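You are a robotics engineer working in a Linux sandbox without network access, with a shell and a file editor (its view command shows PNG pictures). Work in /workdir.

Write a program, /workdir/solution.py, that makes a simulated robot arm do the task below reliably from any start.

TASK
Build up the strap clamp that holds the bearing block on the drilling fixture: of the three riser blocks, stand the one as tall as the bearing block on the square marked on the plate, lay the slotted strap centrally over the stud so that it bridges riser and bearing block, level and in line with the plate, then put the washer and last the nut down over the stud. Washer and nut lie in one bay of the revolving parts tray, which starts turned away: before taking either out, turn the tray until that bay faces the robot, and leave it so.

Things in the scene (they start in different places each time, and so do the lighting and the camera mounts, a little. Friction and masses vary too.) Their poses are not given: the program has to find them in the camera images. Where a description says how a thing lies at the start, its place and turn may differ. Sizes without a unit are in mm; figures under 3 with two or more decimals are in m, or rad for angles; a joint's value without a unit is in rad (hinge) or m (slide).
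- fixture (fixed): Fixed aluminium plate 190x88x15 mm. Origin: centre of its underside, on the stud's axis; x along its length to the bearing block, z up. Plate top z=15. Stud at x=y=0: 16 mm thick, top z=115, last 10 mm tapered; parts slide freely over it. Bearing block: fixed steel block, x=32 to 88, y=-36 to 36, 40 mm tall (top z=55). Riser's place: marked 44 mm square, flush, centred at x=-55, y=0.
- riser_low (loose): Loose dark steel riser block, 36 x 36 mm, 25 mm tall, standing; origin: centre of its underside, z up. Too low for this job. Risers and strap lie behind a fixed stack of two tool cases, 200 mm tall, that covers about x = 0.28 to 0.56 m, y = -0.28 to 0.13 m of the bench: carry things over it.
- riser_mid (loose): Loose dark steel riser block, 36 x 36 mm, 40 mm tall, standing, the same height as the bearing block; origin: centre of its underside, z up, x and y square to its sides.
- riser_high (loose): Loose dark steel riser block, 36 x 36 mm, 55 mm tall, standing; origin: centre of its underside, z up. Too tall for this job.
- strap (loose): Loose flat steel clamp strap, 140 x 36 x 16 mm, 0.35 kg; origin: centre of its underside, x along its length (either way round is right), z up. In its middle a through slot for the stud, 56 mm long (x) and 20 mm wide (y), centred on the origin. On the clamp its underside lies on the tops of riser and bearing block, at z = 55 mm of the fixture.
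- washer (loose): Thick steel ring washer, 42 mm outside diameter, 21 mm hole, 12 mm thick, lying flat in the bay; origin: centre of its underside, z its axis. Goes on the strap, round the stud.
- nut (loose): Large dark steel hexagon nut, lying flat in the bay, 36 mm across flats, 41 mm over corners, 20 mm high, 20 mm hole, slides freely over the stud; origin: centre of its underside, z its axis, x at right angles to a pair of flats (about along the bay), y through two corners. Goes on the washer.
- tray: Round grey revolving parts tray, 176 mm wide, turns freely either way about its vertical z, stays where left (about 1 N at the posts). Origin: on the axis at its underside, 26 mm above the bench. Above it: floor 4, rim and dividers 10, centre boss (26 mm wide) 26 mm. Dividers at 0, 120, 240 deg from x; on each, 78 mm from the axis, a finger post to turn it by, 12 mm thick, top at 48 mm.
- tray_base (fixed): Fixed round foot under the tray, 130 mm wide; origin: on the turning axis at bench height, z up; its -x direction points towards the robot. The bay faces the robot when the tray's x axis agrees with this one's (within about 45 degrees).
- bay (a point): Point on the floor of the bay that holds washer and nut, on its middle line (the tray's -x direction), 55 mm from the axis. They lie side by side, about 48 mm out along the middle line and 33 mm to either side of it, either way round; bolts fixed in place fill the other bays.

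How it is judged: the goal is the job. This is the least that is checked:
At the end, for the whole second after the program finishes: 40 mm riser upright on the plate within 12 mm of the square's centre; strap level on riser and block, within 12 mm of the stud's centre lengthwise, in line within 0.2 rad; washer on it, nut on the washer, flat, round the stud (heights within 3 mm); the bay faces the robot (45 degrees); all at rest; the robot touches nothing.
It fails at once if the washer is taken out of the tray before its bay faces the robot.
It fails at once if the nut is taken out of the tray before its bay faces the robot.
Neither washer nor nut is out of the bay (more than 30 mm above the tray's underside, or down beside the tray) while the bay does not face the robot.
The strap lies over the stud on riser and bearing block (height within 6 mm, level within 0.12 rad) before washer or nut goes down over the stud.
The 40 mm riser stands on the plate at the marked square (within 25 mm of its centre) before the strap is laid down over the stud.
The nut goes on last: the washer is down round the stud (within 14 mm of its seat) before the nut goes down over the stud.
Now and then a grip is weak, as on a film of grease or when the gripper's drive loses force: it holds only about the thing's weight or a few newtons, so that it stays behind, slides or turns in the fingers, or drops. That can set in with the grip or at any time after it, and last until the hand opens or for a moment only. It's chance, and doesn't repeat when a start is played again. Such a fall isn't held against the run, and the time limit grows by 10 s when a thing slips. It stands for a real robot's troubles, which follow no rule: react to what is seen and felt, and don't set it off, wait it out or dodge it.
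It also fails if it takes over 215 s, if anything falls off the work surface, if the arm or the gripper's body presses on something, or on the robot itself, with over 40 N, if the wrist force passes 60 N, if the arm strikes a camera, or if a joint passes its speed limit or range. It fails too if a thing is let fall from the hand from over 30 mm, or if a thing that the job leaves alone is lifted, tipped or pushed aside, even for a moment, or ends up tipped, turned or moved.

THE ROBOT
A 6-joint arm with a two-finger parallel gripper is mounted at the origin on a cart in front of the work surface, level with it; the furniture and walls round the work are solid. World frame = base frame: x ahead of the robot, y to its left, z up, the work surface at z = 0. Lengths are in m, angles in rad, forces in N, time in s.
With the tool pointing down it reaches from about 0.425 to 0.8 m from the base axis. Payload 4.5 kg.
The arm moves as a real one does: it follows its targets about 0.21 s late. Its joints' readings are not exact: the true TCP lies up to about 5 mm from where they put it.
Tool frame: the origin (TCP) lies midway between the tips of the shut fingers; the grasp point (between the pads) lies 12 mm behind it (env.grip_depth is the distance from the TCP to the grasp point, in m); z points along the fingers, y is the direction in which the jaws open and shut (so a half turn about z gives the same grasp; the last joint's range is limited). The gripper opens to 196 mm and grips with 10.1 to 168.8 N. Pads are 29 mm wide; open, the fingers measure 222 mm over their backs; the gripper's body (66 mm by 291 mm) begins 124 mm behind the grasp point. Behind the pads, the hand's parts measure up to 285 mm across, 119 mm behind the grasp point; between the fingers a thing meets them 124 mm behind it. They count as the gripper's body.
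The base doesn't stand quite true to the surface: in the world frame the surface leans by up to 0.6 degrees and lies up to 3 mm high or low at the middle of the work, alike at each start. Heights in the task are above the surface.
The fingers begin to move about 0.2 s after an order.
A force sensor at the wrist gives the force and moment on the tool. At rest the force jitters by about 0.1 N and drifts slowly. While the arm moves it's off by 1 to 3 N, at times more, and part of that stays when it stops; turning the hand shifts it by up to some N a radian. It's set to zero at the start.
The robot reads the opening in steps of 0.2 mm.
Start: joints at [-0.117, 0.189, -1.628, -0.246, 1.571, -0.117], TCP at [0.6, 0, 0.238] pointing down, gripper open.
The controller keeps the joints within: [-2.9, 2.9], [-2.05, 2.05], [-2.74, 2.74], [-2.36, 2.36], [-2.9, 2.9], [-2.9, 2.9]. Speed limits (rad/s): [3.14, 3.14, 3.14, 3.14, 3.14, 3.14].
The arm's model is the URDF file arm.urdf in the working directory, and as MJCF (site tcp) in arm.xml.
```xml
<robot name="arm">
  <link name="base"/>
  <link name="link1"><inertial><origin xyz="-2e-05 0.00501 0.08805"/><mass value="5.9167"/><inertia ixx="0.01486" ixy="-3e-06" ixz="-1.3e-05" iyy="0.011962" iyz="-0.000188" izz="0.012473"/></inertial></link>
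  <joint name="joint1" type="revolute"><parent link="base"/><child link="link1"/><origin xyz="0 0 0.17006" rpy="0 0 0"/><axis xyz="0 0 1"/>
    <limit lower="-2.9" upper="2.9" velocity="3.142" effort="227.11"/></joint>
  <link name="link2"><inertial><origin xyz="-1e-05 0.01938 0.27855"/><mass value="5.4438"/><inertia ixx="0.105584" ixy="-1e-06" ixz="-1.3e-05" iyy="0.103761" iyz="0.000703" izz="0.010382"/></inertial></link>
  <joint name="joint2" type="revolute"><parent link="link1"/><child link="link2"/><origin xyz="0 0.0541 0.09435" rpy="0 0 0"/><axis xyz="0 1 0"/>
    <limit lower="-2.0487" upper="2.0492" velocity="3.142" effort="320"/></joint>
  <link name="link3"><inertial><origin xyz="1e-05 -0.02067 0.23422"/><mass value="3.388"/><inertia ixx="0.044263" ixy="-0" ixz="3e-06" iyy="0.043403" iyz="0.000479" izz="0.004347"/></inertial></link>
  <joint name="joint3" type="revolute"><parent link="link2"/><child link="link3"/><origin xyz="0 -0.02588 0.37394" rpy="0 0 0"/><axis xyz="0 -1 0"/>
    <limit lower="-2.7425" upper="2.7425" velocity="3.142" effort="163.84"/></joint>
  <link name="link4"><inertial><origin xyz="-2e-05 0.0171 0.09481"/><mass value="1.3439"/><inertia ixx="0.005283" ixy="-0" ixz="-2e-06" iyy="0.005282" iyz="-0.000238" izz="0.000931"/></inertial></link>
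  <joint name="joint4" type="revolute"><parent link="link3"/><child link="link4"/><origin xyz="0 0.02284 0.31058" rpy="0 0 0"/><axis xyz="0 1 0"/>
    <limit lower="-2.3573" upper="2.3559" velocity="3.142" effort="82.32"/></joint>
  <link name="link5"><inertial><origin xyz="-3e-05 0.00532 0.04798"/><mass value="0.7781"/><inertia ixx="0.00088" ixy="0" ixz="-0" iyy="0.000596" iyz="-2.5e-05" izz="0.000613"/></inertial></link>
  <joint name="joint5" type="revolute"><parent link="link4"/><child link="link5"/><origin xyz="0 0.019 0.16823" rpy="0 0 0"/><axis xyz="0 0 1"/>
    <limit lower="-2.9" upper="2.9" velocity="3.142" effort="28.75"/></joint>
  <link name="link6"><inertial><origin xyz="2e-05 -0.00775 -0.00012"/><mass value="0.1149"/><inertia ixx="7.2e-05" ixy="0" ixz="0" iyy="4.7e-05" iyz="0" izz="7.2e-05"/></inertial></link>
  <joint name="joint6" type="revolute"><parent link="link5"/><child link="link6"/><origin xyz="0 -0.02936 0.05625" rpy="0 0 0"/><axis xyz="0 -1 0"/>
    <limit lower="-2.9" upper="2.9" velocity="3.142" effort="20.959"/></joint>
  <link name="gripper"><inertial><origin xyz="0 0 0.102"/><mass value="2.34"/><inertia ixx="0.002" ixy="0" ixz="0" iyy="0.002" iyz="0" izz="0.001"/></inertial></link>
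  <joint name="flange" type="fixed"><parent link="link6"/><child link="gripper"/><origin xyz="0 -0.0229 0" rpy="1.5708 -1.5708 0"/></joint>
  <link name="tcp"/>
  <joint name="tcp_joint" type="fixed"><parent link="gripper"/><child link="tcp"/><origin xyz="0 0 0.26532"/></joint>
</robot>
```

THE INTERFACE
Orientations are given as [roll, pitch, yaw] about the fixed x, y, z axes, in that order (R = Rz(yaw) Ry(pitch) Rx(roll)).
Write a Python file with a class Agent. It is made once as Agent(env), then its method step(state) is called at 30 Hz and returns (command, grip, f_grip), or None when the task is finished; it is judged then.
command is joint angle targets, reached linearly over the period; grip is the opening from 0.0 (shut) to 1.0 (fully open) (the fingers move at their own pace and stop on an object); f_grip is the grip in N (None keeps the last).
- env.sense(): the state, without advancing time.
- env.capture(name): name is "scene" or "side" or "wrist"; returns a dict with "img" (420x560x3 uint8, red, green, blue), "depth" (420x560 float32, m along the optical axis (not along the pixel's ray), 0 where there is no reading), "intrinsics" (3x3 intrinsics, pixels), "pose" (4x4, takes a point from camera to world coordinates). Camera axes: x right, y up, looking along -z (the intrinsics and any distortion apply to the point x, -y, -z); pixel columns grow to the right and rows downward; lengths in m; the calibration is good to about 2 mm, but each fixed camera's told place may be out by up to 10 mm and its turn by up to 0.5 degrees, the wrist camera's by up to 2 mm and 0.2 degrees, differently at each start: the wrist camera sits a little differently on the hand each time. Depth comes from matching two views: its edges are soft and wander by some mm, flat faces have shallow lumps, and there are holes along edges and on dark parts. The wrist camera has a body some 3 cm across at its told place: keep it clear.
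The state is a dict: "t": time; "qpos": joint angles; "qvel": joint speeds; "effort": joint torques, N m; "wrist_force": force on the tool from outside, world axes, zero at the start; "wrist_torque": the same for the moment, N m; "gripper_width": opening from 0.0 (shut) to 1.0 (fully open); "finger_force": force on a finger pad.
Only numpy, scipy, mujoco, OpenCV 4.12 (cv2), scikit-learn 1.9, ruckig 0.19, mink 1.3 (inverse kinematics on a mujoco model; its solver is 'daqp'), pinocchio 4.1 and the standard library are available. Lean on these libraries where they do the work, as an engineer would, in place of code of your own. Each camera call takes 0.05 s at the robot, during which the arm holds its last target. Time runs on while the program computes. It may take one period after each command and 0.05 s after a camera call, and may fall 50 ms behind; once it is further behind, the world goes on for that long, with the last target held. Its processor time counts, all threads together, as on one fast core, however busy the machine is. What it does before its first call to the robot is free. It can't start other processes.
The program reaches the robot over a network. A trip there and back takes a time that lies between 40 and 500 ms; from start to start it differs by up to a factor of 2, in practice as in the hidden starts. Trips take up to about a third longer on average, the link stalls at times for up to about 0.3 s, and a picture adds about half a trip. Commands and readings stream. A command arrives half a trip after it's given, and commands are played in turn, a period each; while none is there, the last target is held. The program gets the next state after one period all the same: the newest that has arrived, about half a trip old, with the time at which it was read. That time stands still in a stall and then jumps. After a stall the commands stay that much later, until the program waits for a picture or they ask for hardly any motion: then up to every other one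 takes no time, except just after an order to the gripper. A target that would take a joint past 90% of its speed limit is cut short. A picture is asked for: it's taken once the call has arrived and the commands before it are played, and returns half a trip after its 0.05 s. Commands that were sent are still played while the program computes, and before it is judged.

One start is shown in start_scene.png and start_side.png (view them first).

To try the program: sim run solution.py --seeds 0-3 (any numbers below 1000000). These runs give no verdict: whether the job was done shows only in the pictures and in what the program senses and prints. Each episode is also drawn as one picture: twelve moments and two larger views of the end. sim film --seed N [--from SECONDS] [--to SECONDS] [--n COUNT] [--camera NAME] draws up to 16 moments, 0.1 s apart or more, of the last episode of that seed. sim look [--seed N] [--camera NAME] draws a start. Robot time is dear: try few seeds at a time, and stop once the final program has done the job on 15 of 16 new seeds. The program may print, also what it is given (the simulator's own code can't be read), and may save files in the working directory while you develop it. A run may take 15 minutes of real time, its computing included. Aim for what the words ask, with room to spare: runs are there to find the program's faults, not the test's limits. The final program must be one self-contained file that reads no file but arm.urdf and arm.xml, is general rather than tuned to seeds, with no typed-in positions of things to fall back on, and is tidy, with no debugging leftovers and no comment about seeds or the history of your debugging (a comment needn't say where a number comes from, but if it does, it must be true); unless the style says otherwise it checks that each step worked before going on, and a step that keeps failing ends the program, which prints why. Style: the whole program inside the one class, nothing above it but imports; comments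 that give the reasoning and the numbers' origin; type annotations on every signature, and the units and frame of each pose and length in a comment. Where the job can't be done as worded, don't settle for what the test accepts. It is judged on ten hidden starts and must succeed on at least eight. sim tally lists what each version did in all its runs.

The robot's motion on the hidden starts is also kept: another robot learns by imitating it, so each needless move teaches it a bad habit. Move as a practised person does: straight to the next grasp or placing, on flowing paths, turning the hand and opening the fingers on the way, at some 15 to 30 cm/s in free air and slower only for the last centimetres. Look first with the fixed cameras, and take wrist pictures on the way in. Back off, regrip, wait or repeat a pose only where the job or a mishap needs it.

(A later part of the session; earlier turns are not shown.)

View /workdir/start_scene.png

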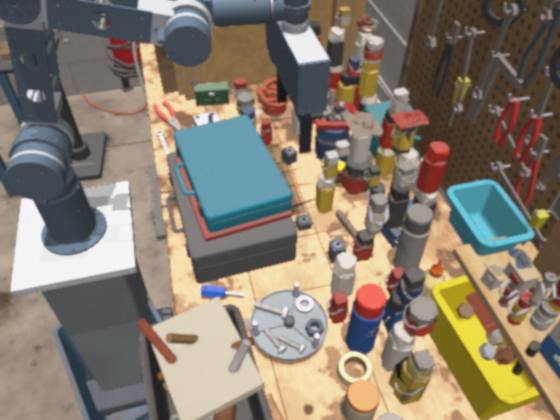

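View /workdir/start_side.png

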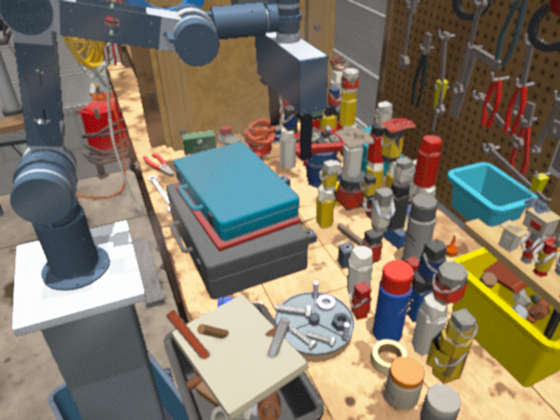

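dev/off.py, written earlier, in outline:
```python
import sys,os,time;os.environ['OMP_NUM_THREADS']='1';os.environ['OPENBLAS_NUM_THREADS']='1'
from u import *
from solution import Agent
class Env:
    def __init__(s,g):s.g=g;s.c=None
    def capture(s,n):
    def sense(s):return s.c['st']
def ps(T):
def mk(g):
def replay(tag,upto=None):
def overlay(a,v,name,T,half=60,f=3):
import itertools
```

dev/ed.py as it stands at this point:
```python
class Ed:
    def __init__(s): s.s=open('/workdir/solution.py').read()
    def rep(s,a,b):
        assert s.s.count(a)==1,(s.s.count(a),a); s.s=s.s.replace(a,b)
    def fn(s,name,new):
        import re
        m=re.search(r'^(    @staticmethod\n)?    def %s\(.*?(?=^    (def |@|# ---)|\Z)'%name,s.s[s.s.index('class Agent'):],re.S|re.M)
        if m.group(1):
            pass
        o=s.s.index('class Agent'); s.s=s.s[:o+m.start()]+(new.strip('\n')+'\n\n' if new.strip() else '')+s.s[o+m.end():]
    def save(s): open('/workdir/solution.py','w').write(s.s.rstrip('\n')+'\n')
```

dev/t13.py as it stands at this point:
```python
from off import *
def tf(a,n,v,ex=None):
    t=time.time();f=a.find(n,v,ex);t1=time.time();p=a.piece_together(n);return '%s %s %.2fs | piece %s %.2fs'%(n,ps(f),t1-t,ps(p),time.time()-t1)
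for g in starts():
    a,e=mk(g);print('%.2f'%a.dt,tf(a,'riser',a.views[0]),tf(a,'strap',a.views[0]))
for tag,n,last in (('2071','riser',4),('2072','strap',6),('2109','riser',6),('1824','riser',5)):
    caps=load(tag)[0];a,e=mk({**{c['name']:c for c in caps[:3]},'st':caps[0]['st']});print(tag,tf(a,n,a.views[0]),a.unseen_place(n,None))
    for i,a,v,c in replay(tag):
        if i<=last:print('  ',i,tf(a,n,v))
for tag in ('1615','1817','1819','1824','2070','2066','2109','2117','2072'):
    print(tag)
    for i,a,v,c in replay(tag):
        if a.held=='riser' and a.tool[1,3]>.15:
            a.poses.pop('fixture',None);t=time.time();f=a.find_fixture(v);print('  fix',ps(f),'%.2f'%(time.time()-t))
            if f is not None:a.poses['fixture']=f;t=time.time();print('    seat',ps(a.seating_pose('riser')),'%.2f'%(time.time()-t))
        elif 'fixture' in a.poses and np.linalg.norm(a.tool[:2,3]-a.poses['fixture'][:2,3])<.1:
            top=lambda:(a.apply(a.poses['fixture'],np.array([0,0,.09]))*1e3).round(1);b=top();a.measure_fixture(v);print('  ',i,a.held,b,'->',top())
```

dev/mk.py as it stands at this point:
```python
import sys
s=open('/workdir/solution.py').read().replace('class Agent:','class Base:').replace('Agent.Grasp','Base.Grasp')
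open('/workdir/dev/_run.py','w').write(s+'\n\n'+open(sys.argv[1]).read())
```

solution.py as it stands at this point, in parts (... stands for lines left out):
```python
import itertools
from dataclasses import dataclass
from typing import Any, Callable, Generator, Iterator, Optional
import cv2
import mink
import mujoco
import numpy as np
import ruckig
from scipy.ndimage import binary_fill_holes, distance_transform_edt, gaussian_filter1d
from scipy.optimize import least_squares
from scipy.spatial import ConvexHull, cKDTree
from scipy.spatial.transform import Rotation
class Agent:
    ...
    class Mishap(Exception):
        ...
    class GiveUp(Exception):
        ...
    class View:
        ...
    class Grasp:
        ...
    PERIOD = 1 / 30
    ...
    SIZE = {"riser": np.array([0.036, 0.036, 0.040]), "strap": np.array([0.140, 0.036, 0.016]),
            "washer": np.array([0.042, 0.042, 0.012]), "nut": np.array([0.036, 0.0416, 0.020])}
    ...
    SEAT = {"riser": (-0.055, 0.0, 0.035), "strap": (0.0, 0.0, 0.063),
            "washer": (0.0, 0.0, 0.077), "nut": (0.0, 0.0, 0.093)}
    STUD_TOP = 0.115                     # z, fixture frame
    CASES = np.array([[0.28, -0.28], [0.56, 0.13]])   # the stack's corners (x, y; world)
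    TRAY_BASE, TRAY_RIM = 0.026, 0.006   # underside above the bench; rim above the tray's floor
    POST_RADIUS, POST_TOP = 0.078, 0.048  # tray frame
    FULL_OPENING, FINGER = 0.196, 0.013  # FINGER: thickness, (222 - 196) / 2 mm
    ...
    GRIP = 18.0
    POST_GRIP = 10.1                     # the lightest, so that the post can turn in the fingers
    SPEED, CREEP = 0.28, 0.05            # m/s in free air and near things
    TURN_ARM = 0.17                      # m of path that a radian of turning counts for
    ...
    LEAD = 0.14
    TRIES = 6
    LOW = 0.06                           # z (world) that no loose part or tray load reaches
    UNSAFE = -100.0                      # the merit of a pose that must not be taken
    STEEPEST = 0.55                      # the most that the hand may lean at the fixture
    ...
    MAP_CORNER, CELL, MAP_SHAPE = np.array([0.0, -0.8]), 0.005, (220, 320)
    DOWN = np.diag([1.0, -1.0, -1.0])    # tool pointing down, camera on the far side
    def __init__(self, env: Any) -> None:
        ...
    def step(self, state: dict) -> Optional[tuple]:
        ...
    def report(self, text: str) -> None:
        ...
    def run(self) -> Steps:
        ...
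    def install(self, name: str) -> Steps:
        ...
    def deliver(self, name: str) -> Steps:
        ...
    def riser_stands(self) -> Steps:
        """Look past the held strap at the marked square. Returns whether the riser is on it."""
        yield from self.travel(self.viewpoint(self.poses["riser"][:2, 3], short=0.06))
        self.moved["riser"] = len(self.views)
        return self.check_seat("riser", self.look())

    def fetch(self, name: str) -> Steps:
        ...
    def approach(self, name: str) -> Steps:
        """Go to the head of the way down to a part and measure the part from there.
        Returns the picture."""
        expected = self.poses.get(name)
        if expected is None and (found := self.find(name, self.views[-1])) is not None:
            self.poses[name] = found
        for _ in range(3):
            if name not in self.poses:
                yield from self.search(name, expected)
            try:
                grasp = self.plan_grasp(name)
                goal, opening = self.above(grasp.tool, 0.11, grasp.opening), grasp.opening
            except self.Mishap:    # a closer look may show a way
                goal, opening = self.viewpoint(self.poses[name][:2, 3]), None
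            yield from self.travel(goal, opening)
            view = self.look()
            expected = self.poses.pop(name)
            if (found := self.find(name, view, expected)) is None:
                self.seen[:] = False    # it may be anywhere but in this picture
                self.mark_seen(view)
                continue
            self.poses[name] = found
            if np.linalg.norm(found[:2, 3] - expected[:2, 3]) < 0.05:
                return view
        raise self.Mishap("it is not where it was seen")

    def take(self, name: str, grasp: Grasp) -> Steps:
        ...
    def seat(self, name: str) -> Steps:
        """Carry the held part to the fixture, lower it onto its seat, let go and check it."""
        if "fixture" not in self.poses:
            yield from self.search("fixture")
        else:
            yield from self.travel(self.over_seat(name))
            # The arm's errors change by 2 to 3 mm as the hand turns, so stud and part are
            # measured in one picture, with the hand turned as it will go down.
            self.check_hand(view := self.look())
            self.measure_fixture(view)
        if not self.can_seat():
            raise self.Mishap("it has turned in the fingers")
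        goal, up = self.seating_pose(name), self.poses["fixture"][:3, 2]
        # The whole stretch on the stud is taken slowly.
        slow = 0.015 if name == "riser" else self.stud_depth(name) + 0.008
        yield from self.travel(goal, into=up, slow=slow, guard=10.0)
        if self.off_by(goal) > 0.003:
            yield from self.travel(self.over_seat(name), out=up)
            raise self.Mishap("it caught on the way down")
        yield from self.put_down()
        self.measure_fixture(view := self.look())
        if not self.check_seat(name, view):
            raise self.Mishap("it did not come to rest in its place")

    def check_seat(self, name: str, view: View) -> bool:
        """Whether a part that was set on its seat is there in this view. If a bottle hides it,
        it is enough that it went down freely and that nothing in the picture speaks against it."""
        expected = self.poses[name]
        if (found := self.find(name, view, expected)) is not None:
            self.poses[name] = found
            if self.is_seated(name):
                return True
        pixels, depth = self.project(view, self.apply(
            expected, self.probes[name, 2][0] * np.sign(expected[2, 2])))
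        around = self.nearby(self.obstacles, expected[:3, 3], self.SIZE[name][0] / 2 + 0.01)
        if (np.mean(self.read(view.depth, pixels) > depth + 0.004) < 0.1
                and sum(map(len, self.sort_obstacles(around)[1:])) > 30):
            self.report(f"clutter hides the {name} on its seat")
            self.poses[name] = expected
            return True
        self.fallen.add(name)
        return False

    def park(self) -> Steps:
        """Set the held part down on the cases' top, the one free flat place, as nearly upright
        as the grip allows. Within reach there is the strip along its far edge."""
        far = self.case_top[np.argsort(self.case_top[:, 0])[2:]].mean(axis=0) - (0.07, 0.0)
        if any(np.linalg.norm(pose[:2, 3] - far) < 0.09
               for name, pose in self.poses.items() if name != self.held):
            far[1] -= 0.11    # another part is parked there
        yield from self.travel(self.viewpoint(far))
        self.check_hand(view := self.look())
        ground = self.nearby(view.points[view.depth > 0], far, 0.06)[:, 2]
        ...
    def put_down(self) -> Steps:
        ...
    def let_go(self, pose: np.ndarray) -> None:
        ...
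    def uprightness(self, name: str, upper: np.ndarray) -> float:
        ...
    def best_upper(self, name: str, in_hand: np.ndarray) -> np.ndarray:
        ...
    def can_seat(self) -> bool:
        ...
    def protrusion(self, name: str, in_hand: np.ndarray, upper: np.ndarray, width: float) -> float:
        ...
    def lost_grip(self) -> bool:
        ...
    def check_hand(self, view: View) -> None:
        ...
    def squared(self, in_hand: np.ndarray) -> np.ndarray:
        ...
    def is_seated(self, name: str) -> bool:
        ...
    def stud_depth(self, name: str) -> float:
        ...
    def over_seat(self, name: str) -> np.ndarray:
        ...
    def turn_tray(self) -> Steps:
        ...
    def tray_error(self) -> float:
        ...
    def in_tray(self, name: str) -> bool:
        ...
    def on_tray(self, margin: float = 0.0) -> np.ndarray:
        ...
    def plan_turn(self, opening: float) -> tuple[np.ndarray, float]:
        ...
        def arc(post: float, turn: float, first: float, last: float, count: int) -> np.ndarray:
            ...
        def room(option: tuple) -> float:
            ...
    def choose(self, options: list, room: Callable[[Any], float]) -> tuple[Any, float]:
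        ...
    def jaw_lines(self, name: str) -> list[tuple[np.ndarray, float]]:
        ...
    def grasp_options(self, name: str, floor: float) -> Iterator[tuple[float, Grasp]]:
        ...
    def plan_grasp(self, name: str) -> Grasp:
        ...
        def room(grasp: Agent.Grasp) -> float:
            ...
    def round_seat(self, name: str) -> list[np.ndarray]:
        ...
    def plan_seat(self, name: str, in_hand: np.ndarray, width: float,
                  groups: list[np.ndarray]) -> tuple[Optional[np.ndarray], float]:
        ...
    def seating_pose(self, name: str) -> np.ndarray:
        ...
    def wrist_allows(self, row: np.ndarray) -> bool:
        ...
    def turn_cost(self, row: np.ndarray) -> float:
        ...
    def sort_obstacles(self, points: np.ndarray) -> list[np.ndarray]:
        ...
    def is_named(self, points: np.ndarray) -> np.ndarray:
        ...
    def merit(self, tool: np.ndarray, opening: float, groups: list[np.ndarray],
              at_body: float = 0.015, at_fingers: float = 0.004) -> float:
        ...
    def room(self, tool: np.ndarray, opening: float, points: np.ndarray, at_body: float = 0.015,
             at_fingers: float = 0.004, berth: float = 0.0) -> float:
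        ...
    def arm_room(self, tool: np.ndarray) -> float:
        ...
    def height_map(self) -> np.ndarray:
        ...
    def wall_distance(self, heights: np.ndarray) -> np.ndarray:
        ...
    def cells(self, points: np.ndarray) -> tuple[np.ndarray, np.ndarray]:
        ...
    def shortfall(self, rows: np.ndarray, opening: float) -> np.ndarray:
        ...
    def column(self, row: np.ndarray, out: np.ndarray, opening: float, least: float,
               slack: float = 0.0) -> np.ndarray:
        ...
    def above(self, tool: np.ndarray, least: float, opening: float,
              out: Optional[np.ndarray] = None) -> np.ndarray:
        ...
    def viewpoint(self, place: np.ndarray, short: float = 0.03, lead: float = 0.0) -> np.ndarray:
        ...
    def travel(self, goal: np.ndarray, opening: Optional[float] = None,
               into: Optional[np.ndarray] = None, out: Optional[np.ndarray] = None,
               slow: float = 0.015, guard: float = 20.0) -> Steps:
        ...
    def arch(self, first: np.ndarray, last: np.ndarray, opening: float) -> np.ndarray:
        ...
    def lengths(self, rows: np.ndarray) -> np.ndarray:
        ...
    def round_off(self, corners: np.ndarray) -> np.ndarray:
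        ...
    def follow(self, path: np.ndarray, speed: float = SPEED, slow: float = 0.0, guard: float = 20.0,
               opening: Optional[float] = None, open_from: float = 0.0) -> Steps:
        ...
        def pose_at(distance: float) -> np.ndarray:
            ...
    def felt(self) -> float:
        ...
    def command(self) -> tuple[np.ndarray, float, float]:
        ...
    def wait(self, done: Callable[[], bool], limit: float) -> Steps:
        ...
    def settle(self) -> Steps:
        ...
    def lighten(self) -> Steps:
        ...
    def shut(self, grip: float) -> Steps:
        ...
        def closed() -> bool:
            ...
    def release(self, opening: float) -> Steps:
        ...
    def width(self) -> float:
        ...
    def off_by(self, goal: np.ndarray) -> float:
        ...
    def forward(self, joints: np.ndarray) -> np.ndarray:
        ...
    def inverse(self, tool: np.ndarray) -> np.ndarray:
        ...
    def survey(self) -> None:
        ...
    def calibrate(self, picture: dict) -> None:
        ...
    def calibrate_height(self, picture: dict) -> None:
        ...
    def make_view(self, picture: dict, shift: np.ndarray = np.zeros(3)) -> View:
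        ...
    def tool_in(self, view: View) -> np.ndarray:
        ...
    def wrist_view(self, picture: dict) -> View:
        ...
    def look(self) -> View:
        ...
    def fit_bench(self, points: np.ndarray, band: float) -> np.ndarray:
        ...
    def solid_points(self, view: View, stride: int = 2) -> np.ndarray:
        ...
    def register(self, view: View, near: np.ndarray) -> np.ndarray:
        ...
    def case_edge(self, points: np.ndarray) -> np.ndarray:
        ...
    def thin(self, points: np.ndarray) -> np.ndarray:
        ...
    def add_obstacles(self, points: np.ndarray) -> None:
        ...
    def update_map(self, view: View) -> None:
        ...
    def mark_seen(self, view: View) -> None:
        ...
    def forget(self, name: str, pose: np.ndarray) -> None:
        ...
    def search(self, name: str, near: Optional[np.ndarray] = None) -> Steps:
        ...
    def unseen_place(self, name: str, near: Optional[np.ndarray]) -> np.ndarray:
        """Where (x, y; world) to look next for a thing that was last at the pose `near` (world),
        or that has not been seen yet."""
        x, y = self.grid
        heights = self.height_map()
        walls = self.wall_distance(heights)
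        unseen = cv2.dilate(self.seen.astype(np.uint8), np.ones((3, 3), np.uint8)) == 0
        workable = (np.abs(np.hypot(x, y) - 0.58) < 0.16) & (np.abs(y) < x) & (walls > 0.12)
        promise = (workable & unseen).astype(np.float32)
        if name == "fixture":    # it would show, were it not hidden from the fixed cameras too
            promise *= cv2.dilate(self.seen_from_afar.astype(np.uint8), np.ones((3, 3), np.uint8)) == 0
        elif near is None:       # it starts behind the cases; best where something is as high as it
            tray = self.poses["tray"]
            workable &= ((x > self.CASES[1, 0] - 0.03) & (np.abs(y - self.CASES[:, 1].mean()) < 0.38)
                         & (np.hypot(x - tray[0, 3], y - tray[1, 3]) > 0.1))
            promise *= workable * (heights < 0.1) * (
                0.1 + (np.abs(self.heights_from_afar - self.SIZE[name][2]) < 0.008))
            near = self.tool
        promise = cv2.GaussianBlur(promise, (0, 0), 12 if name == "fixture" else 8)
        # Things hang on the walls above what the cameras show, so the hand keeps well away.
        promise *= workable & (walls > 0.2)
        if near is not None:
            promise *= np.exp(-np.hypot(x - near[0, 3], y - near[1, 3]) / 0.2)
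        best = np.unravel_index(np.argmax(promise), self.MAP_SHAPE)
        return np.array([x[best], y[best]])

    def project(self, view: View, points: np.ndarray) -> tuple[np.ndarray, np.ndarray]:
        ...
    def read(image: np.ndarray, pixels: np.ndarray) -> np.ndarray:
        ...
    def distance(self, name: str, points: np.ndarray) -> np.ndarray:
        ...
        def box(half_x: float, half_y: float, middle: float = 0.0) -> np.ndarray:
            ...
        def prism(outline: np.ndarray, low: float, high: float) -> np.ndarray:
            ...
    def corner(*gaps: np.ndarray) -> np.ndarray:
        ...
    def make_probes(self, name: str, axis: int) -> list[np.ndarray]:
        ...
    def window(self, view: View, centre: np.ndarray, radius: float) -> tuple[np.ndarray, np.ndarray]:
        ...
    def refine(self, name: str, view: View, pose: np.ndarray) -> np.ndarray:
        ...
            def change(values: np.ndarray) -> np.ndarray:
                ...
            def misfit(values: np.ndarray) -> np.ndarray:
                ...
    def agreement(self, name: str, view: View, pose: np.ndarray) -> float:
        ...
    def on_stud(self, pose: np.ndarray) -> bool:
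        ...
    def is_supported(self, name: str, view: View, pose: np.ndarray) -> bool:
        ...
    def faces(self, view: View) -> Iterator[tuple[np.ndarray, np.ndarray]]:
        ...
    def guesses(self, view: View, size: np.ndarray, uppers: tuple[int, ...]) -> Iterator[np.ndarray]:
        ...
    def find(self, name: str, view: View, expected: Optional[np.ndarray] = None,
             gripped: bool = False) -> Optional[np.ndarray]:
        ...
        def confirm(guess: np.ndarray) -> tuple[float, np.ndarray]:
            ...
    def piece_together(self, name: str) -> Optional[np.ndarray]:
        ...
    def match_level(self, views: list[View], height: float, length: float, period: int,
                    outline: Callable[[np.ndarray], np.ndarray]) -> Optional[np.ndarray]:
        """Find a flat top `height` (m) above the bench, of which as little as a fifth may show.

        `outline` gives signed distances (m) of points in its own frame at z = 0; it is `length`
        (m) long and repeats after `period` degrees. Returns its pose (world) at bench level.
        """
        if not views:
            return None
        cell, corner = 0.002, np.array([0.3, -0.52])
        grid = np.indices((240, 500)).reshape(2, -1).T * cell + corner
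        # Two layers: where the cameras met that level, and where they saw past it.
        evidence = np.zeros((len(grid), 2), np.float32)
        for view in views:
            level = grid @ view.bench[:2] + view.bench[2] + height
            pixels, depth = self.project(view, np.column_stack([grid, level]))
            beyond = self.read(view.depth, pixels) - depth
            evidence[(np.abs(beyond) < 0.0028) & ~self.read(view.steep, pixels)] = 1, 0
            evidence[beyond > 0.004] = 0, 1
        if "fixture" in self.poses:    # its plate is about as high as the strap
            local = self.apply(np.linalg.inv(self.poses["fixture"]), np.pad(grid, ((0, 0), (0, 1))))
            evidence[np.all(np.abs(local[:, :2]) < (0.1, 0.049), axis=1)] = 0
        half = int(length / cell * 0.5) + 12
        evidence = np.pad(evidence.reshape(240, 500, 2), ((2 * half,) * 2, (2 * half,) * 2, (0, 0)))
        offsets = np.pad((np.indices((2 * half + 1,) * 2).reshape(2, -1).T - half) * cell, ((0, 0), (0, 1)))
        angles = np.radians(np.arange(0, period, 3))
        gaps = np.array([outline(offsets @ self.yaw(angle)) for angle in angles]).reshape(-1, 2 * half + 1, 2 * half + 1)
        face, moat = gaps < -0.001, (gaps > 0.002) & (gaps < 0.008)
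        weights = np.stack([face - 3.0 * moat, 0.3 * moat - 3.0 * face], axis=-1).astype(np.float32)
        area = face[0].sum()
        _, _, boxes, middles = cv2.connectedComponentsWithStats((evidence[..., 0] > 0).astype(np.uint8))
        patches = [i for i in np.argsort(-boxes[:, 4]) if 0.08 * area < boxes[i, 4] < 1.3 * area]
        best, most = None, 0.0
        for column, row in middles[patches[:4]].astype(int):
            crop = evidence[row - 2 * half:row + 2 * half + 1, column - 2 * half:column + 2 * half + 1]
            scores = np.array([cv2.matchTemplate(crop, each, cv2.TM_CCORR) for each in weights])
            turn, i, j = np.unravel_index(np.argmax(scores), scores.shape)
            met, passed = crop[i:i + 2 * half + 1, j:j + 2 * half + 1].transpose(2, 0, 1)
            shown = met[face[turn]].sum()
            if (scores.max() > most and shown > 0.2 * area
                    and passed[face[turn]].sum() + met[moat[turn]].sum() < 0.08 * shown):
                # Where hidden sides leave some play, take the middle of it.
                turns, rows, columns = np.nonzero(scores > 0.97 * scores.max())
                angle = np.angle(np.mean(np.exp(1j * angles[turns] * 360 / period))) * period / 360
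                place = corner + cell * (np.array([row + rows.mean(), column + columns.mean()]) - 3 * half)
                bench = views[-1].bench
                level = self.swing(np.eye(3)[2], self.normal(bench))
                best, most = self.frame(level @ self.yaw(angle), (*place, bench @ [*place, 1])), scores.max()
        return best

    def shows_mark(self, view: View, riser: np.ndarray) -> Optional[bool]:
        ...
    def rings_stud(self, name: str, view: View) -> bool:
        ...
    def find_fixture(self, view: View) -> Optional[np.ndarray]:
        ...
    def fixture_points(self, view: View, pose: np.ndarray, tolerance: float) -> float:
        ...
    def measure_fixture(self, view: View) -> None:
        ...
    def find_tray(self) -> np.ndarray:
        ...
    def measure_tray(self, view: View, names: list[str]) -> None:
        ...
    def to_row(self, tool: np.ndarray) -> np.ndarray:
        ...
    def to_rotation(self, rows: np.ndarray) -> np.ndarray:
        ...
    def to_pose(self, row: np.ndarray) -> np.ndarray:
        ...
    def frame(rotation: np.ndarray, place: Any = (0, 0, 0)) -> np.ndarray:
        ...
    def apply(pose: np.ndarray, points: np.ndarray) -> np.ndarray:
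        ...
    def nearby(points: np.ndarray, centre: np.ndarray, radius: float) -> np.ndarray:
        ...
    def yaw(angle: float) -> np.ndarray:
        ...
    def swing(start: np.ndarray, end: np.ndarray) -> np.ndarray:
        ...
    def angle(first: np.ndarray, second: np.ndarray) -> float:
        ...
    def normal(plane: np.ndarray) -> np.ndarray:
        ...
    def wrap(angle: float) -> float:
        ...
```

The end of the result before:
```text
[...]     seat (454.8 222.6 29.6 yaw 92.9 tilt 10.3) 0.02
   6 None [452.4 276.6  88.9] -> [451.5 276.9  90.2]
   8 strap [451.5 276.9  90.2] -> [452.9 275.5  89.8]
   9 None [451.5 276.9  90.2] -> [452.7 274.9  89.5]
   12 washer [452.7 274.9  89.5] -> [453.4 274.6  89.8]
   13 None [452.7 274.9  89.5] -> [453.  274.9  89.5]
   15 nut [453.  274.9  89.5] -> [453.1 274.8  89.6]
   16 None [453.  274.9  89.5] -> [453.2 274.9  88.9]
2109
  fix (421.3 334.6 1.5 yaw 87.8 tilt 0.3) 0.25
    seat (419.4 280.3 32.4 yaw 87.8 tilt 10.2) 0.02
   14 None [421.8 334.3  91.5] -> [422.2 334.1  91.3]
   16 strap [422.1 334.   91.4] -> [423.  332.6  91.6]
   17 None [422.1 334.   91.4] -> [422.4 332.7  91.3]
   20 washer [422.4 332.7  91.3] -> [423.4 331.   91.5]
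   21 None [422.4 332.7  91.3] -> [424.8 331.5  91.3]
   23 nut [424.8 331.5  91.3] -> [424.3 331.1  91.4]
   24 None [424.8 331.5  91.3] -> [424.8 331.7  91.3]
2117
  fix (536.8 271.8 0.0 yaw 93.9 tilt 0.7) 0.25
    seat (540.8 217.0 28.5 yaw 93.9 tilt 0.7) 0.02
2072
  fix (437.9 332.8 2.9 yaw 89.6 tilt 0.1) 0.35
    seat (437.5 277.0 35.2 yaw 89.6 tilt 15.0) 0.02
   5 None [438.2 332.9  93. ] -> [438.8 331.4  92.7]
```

```bash
cd /workdir/dev; cat > t14.py <<'E'
from off import *
ims=[]
def ev(a,n,c,txt):
    views=a.views[a.moved[n]:][-8:];cell=.002
    grid=(np.indices((90,90)).reshape(2,-1).T-45)*cell+c;out=[]
    E=np.zeros((len(grid),2),np.float32)
    for view in views:
        level = grid @ view.bench[:2] + view.bench[2] + a.SIZE[n][2]
        pixels, depth = a.project(view, np.column_stack([grid, level]))
        beyond = a.read(view.depth, pixels) - depth
        E[(np.abs(beyond) < 0.0028) & ~a.read(view.steep, pixels)] = 1, 0
        E[beyond > 0.004] = 0, 1
    im=np.zeros((90,90,3),np.uint8);im[...,1]=E[:,0].reshape(90,90)*255;im[...,0]=E[:,1].reshape(90,90)*160
    im=cv2.resize(im[::-1,::-1],None,fx=3,fy=3,interpolation=0);cv2.putText(im,txt,(3,15),0,.5,(255,255,255))
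    v=views[-1];p=a.project(v,np.array([[*c,.03]]))[0][0];r=cv2.resize(cv2.getRectSubPix(np.clip(v.image[...,::-1]*1.5,0,255).astype(np.uint8),(180,180),(float(p[0]),float(p[1]))),(270,270))
    ims.append(np.vstack([im,r]))
G=starts()
for i in (0,6,9):
    a,e=mk(G[i]);ev(a,'riser',a.poses['riser'][:2,3],'g%d'%i)
for tag,n,idx,c in (('2071','riser',(3,),(.63,-.324)),('2072','strap',(3,4,5,6),(.554,.259)),('2109','riser',(3,4,5,6),(.66,-.0615))):
    for i,a,v,_ in replay(tag):
        if i in idx: ev(a,n,np.array(c),'%s #%d'%(tag,i))
        if i>6:break
cv2.imwrite('a.png',np.vstack([np.hstack(ims[:6]),np.hstack(ims[6:12])]))
E
python t14.py
```

View /workdir/dev/a.png

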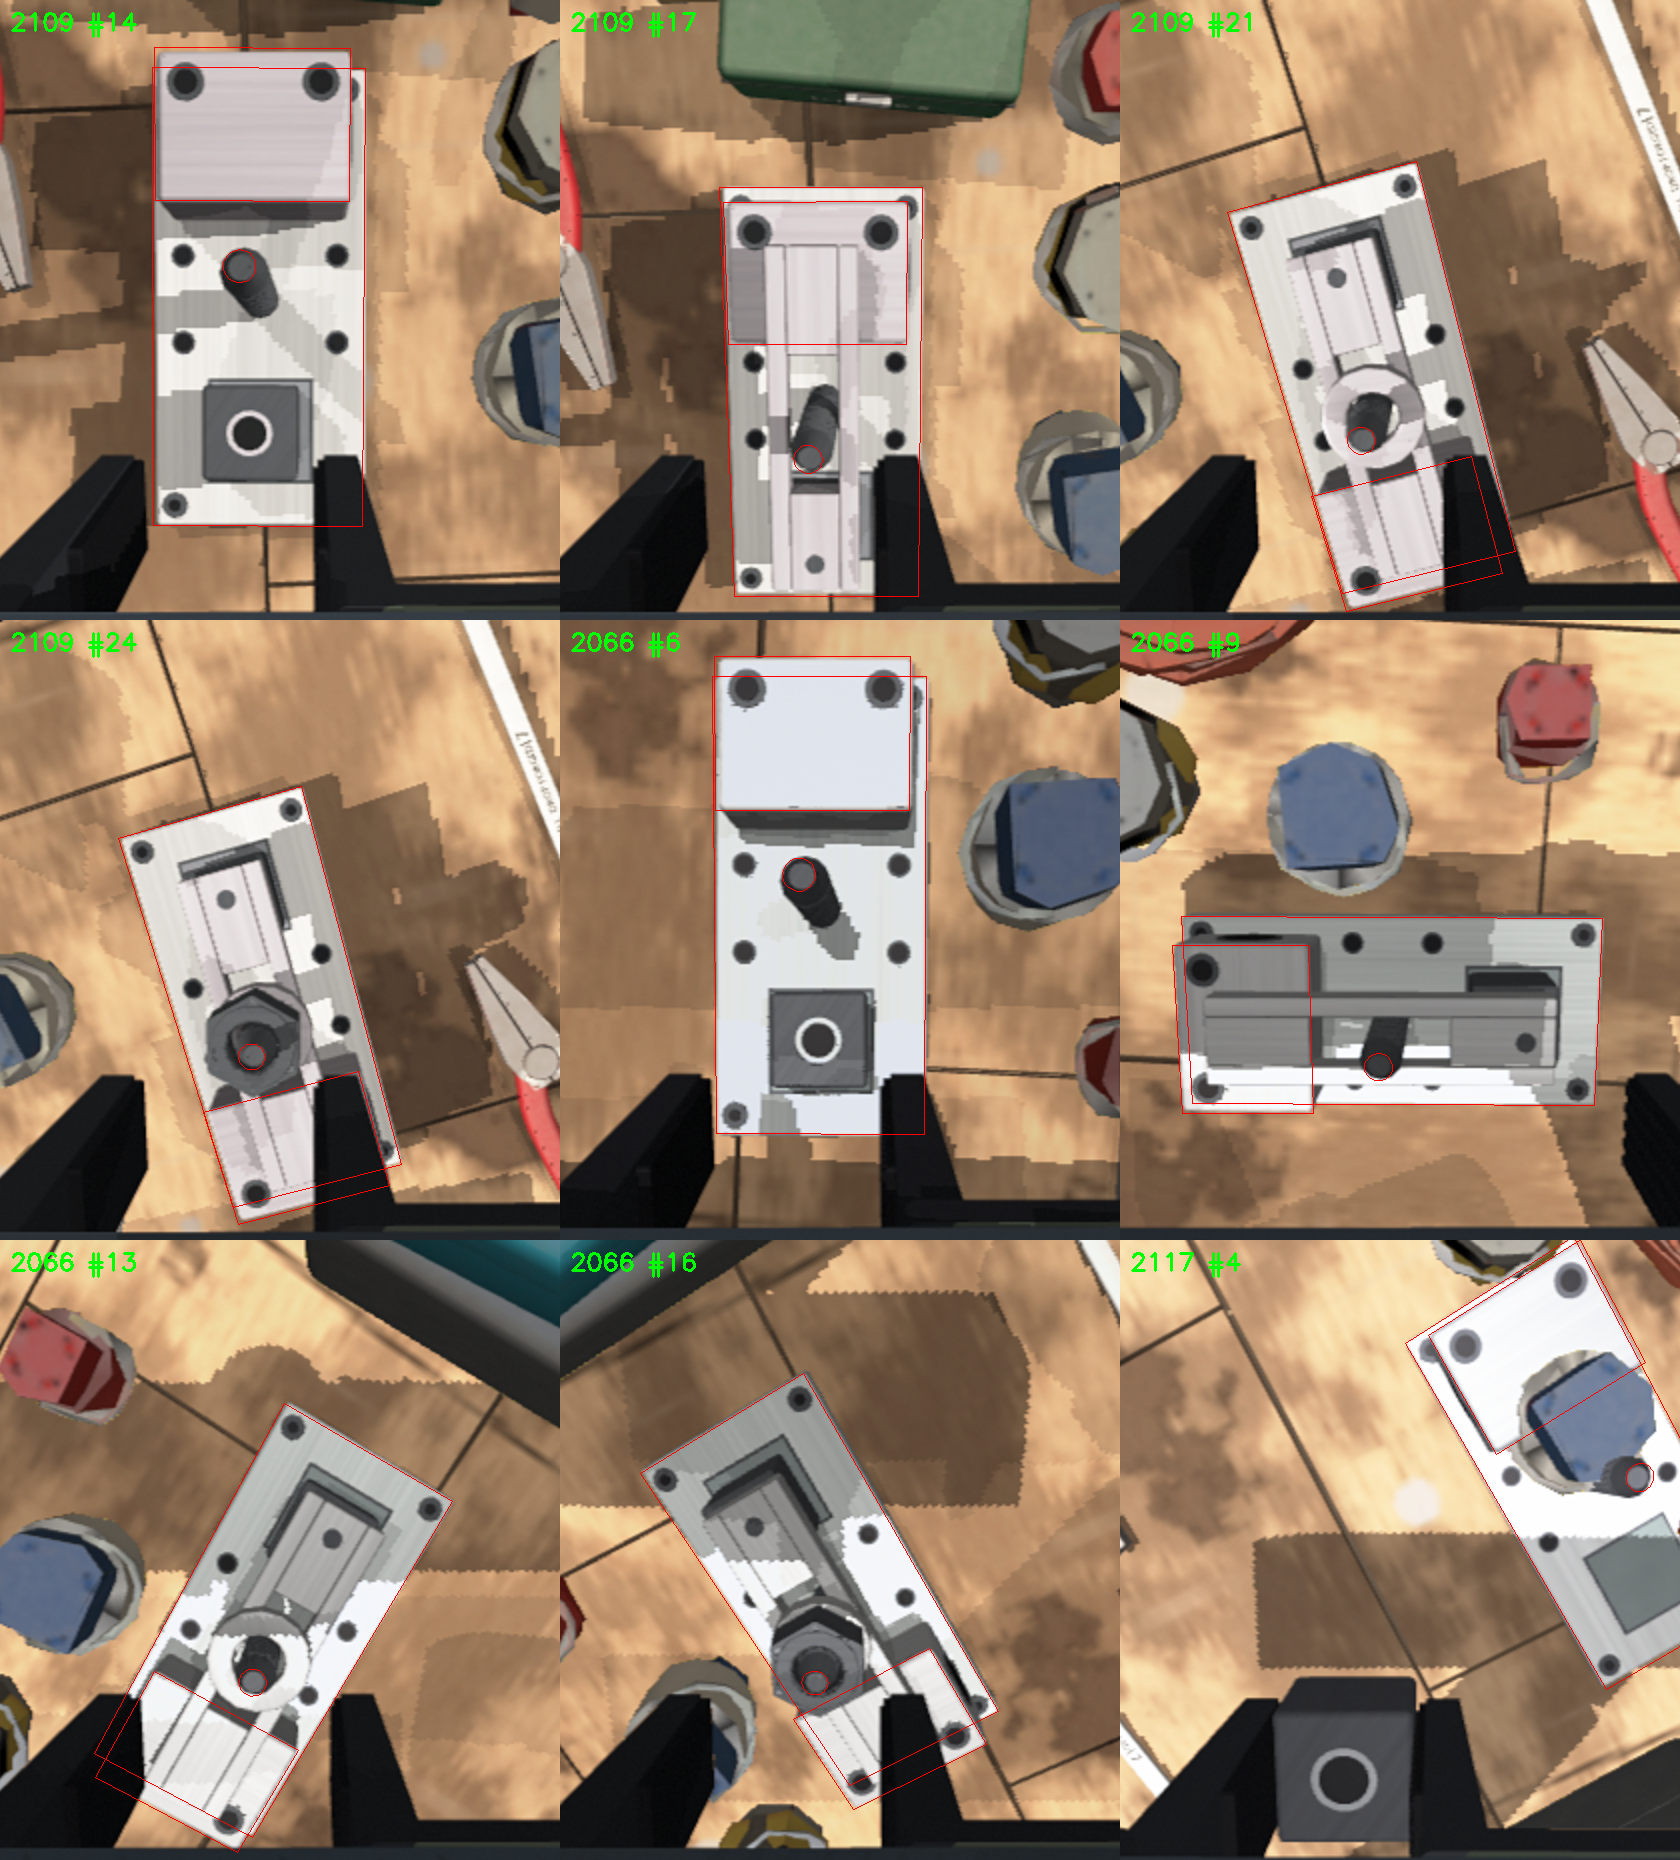

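```bash
cd /workdir; mv a.png dev/a.png; ls
```

View /workdir/dev/a.png

```text
arm.urdf
arm.xml
data
dev
old
pics
solution.py
start_scene.png
start_side.png
```

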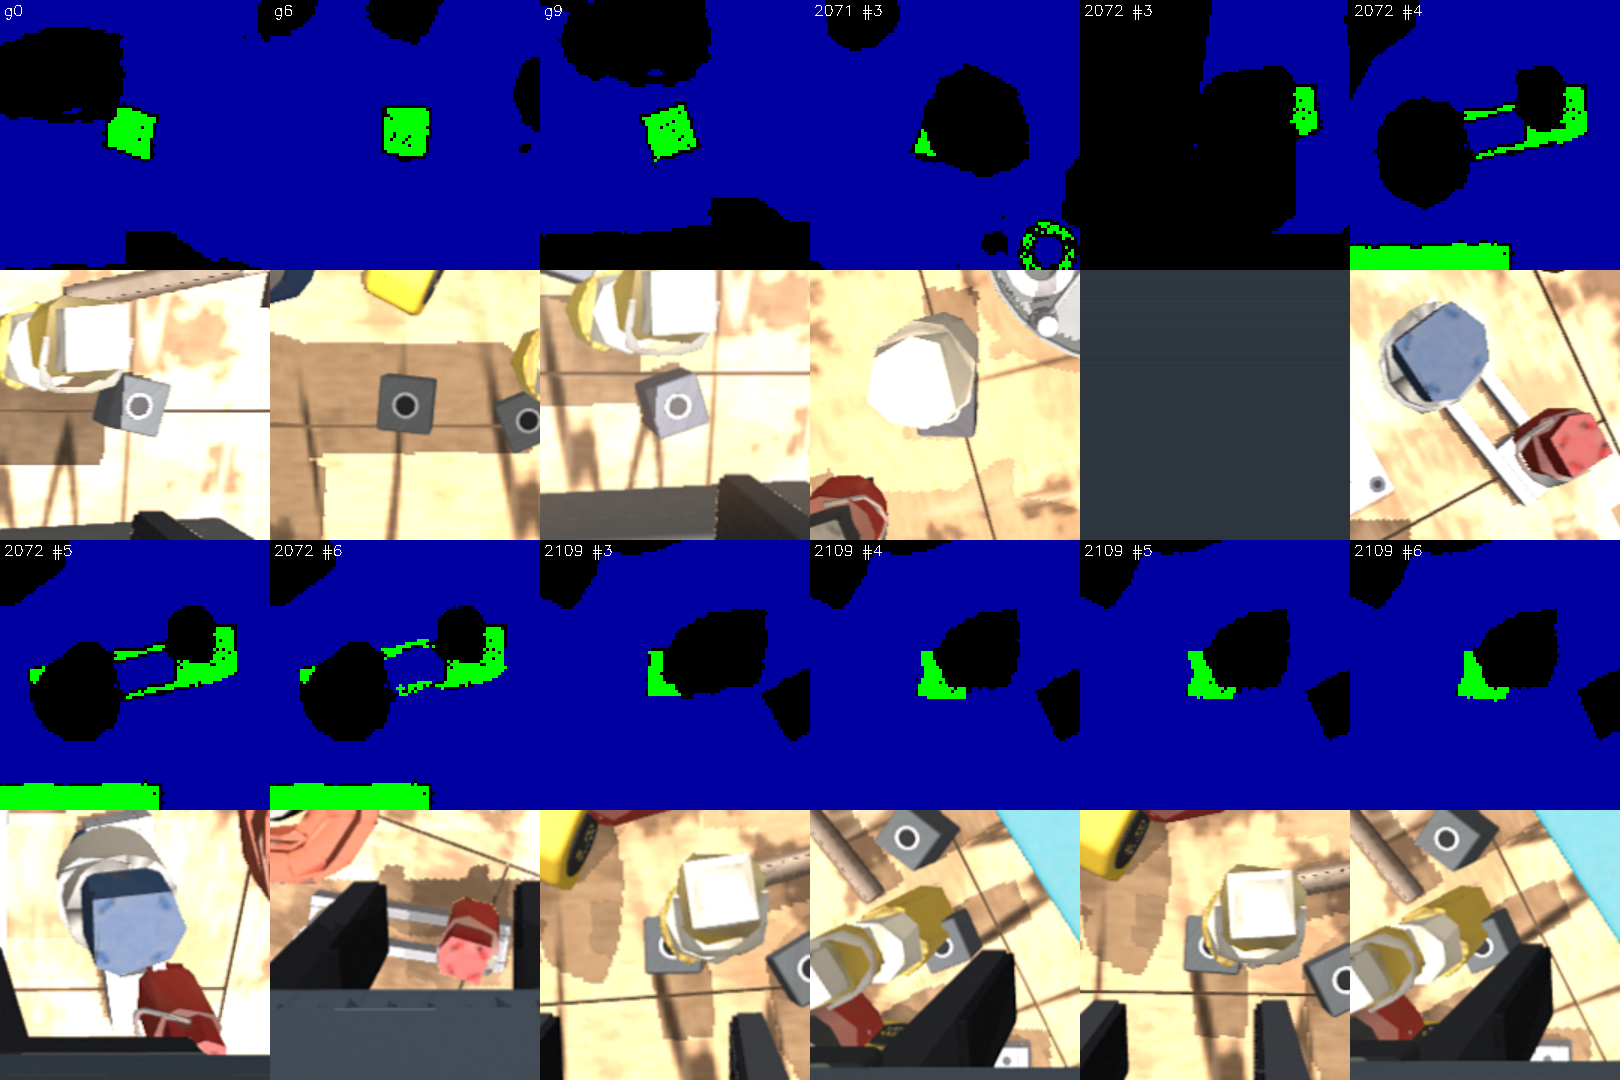

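```bash
cd /workdir/dev; cat > e.py <<'E'
from ed import Ed
e=Ed()
e.rep('''        half = int(length / cell * 0.5) + 12
''','''        half = int(length / cell * 0.5) + 12    # the template's reach, cells
''')
e.rep('''        gaps = np.array([outline(offsets @ self.yaw(angle)) for angle in angles]).reshape(-1, 2 * half + 1, 2 * half + 1)
        face, moat = gaps < -0.001, (gaps > 0.002) & (gaps < 0.008)
        weights = np.stack([face - 3.0 * moat, 0.3 * moat - 3.0 * face], axis=-1).astype(np.float32)
''','''        shape = outline(offsets).reshape(2 * half + 1, -1).astype(np.float32)
        gaps = np.array([cv2.warpAffine(shape, cv2.getRotationMatrix2D((half, half), np.degrees(angle), 1),
                                        shape.shape, borderValue=1) for angle in angles])
        # Soft edges shrink a top by 2 mm, so only its core must not have been seen through.
        face, core, moat = gaps < -0.0005, gaps < -0.0025, (gaps > 0.0015) & (gaps < 0.008)
        weights = np.stack([face - 3 * moat.astype(np.float32),
                            0.3 * moat.astype(np.float32) - 2 * core.astype(np.float32) - face], axis=-1)
''')
e.rep("passed[face[turn]].sum() + met[moat[turn]].sum() < 0.08 * shown","passed[core[turn]].sum() + met[moat[turn]].sum() < 0.08 * shown")
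e.rep("middles[patches[:4]]","middles[patches[:3]]")
e.save()
E
python e.py; python t13.py | head -30
```

```text
0.58 riser (632.1 -160.0 20.3 yaw 171.8 tilt 0.5) 0.09s | piece (634.1 -158.1 19.6 yaw -13.5 tilt 0.5) 0.07s strap (619.0 107.5 10.2 yaw 74.0 tilt 0.5) 0.06s | piece (620.0 106.6 9.4 yaw 74.0 tilt 0.5) 0.73s
0.51 riser (670.4 91.3 20.1 yaw 79.1 tilt 0.3) 0.05s | piece (671.7 89.9 19.1 yaw -12.6 tilt 0.3) 0.07s strap (600.1 138.4 8.5 yaw 77.8 tilt 0.3) 0.06s | piece (601.0 137.0 7.5 yaw 78.0 tilt 0.3) 0.71s
0.46 riser (690.2 98.5 19.9 yaw 177.2 tilt 0.4) 0.06s | piece (690.1 96.6 18.9 yaw -3.0 tilt 0.4) 0.07s strap (616.4 126.0 8.4 yaw 81.7 tilt 0.4) 0.06s | piece (617.4 124.6 7.4 yaw 81.0 tilt 0.4) 0.72s
0.55 riser (635.6 -136.5 18.8 yaw 155.8 tilt 0.5) 0.08s | piece (636.1 -135.3 17.7 yaw -24.0 tilt 0.5) 0.06s strap (603.2 135.5 9.0 yaw 86.1 tilt 0.5) 0.05s | piece (604.0 134.9 8.0 yaw 87.0 tilt 0.5) 0.48s
0.50 riser (606.7 -132.5 18.7 yaw 71.8 tilt 0.4) 0.05s | piece (608.1 -131.1 17.7 yaw -18.0 tilt 0.4) 0.06s strap (679.7 180.6 7.9 yaw 102.7 tilt 0.4) 0.05s | piece (680.0 179.0 7.0 yaw -78.0 tilt 0.4) 0.47s
1.02 riser (614.5 -49.9 19.3 yaw 74.0 tilt 0.5) 0.09s | piece (616.1 -50.1 18.3 yaw -15.8 tilt 0.5) 0.07s strap (564.4 220.8 8.1 yaw -72.6 tilt 0.5) 0.54s | piece (564.4 220.8 8.1 yaw -72.6 tilt 0.5) 0.48s
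0.50 riser (642.5 14.8 21.2 yaw 87.6 tilt 0.4) 0.04s | piece (644.1 13.4 20.1 yaw -2.2 tilt 0.4) 0.05s strap (613.2 202.6 10.4 yaw 90.0 tilt 0.4) 0.04s | piece (614.0 200.9 9.5 yaw 90.0 tilt 0.4) 0.50s
0.58 riser (633.8 -288.5 18.8 yaw 176.7 tilt 0.3) 0.10s | piece (636.1 -287.2 17.5 yaw -2.3 tilt 0.3) 0.07s strap (641.2 157.2 7.5 yaw 93.1 tilt 0.3) 0.05s | piece (642.0 157.0 6.5 yaw -87.0 tilt 0.3) 0.52s
0.51 riser (662.9 72.3 21.1 yaw 6.1 tilt 0.5) 0.05s | piece (663.5 70.2 20.1 yaw 4.3 tilt 0.5) 0.07s strap (641.6 217.5 10.1 yaw 112.7 tilt 0.5) 0.05s | piece (642.0 214.9 9.2 yaw -67.5 tilt 0.5) 0.52s
0.55 riser (607.9 -131.5 20.0 yaw 16.6 tilt 0.2) 0.08s | piece (609.0 -129.6 19.2 yaw 18.0 tilt 0.2) 0.07s strap (674.8 124.3 8.6 yaw 91.5 tilt 0.2) 0.07s | piece (674.8 123.2 8.0 yaw -89.4 tilt 0.2) 0.54s
2071 riser None 0.07s | piece None 0.03s [0.58  0.275]
   3 riser None 0.18s | piece None 0.12s
   4 riser (629.3 -324.1 17.7 yaw -17.4 tilt 0.4) 0.21s | piece (629.3 -324.1 17.7 yaw -17.4 tilt 0.4) 0.14s
2072 strap None 0.51s | piece None 0.48s [0.58 0.27]
   3 strap None 0.54s | piece None 0.51s
   4 strap (554.1 259.0 9.0 yaw -78.0 tilt 0.4) 0.82s | piece (554.1 259.0 9.0 yaw -78.0 tilt 0.4) 0.78s
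   5 strap (554.1 259.0 8.8 yaw -78.0 tilt 0.4) 0.66s | piece (554.1 259.0 8.8 yaw -78.0 tilt 0.4) 0.68s
   6 strap (556.0 258.9 11.0 yaw -78.0 tilt 0.5) 0.77s | piece (556.0 258.9 11.0 yaw -78.0 tilt 0.5) 0.72s
2109 riser (661.3 -60.9 18.5 yaw -0.8 tilt 0.4) 0.14s | piece (661.3 -60.9 18.5 yaw -0.8 tilt 0.4) 0.07s [0.575 0.27 ]
   3 riser (661.6 -62.2 18.7 yaw 0.6 tilt 0.5) 0.14s | piece (661.6 -62.2 18.7 yaw 0.6 tilt 0.5) 0.09s
   4 riser (660.1 -64.1 18.1 yaw -4.5 tilt 0.2) 0.19s | piece (660.1 -64.1 18.1 yaw -4.5 tilt 0.2) 0.10s
   5 riser (660.0 -63.2 18.5 yaw -3.0 tilt 0.5) 0.19s | piece (660.0 -63.2 18.5 yaw -3.0 tilt 0.5) 0.12s
   6 riser (660.1 -64.1 18.1 yaw -9.0 tilt 0.3) 0.18s | piece (660.1 -64.1 18.1 yaw -9.0 tilt 0.3) 0.14s
1824 riser None 0.06s | piece None 0.02s [0.58  0.275]
   3 riser None 0.06s | piece None 0.04s
   4 riser (627.5 -323.5 17.6 yaw -13.3 tilt 0.4) 0.29s | piece (627.5 -323.5 17.6 yaw -13.3 tilt 0.4) 0.19s
   5 riser (629.0 -324.8 18.4 yaw -15.8 tilt 0.4) 0.33s | piece (629.0 -324.8 18.4 yaw -15.8 tilt 0.4) 0.19s
1615
  fix (443.8 296.4 1.6 yaw 84.0 tilt 0.2) 0.24
    seat (438.2 242.4 32.6 yaw 84.0 tilt 10.0) 0.02
```

```bash
cd /workdir/dev; cat > e.py <<'E'
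from ed import Ed
e=Ed()
e.rep('''            workable &= ((x > self.CASES[1, 0] - 0.03) & (np.abs(y - self.CASES[:, 1].mean()) < 0.38)
''','''            past_ends = np.maximum(self.CASES[0, 1] - y, y - self.CASES[1, 1])
            workable &= ((x > self.CASES[1, 0] - 0.03) & (past_ends < 0.05 + self.SIZE[name][0])
''')
e.rep('''            if (found := self.find(name, view, expected)) is None:
                self.seen[:] = False    # it may be anywhere but in this picture
''','''            found = self.find(name, view, expected)
            if found is None and name not in self.fallen and self.is_hidden(name, view, expected):
                found = expected
            if found is None:
                self.seen[:] = False    # it may be anywhere but in this picture
''')
e.fn('check_seat','''
    def check_seat(self, name: str, view: View) -> bool:
        """Whether a part that was set on its seat is there in this view. If a bottle hides it,
        it is enough that it went down freely and that nothing in the picture speaks against it."""
        expected = self.poses[name]
        if (found := self.find(name, view, expected)) is not None:
            self.poses[name] = found
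            if self.is_seated(name):
                return True
        if self.is_hidden(name, view, expected):
            self.report(f"clutter hides the {name} on its seat")
            self.poses[name] = expected
            return True
        self.fallen.add(name)
        return False

    def is_hidden(self, name: str, view: View, pose: np.ndarray) -> bool:
        """Whether clutter stands at a part's pose (world), and the view nowhere sees past the
        place of its top: the part may well be there, though it is not made out."""
        pixels, depth = self.project(view, self.apply(pose, self.probes[name, 2][0] * np.sign(pose[2, 2])))
        around = self.nearby(self.obstacles, pose[:3, 3], self.SIZE[name][0] / 2 + 0.01)
        return bool(np.mean(self.read(view.depth, pixels) > depth + 0.004) < 0.1
                    and sum(map(len, self.sort_obstacles(around)[1:])) > 30)
''')
e.save()
E
python e.py; python t13.py | grep -E '^(2071|1824|2072) '; cd ..; python dev/mk.py dev/plain.py; sim run dev/_run.py --seeds 23-26
```

```text
2071 riser None 0.05s | piece None 0.02s [ 0.665 -0.13 ]
2072 strap None 0.46s | piece None 0.43s [0.58  0.275]
1824 riser None 0.07s | piece None 0.02s [ 0.665 -0.13 ]
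seed 23: ran (74.18 s, 3.74 s of it while the program computed)
  peaks (forces smoothed over 0.04 s; joint_speed as a share of its limit): {'wrist_N': 13.26, 'joint_speed': 0.53}
  printed:
    r_221708_2428
       3.9 s  no grasp of the riser keeps well clear of the clutter: going in slowly
       9.4 s  riser: it slipped from the fingers
      24.6 s  riser is in place
      27.0 s  no grasp of the strap keeps well clear of the clutter: going in slowly
      36.6 s  strap is in place
      45.7 s  tray turned by 178 degrees
      50.8 s  washer: it slipped from the fingers
      60.7 s  washer is in place
      72.6 s  nut is in place
      72.6 s  the clamp is built
    {'riser': '(-56.7 1.7 35.2 y-90 t0.3)', 'strap': '(0.7 0.1 63.3 y-1 t0.2)', 'washer': '(-0.4 -0.4 77.1 y-0 t0.1)', 'nut': '(0.0 -0.0 93.0 y0 t0.0)'}
seed 24: ran (57.1 s, 3.08 s of it while the program computed)
  peaks (forces smoothed over 0.04 s; joint_speed as a share of its limit): {'wrist_N': 29.09, 'joint_speed': 0.42}
  printed:
    r_221708_2431
      13.3 s  riser is in place
      23.7 s  strap is in place
      32.1 s  tray turned by -152 degrees
      33.5 s  no grasp of the washer keeps well clear of the clutter: going in slowly
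      42.9 s  washer is in place
      55.6 s  nut is in place
      55.6 s  the clamp is built
    {'riser': '(-53.6 2.7 34.4 y89 t0.4)', 'strap': '(1.8 -0.0 62.9 y179 t0.5)', 'washer': '(-0.2 -0.0 77.9 y-1 t0.5)', 'nut': '(0.0 0.0 93.0 y0 t0.0)'}
seed 25: ran (63.18 s, 3.08 s of it while the program computed)
  peaks (forces smoothed over 0.04 s; joint_speed as a share of its limit): {'wrist_N': 30.1, 'joint_speed': 0.52}
  printed:
    r_221708_2433
       2.4 s  no grasp of the riser keeps well clear of the clutter: going in slowly
      13.3 s  riser is in place
      15.5 s  no grasp of the strap keeps well clear of the clutter: going in slowly
      25.7 s  strap is in place
      33.7 s  tray turned by -137 degrees
      45.0 s  washer is in place
      51.6 s  nut: it slipped from the fingers
      61.6 s  nut is in place
      61.6 s  the clamp is built
    {'riser': '(-51.9 6.1 34.8 y-1 t0.4)', 'strap': '(0.6 4.1 62.8 y-1 t0.4)', 'washer': '(0.8 0.9 77.2 y-0 t0.4)', 'nut': '(-0.0 -0.0 93.0 y-0 t0.0)'}
seed 26: ran (20.62 s, 1.21 s of it while the program computed)
  peaks (forces smoothed over 0.04 s; joint_speed as a share of its limit): {'wrist_N': 6.31, 'joint_speed': 0.35}
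  printed:
    r_221708_2435
      12.5 s  riser is in place
      19.0 s  giving up: there is no room for the hand to seat the strap
    {'riser': '(-56.8 0.1 35.1 y2 t0.2)', 'strap': '(-149.0 -132.6 8.0 y18 t0.4)'}
seed 23 drawn, picture: /workdir/pics/film_33_23.png
seed 24 drawn, picture: /workdir/pics/film_33_24.png
seed 25 drawn, picture: /workdir/pics/film_33_25.png
seed 26 drawn, picture: /workdir/pics/film_33_26.png
4 run
```

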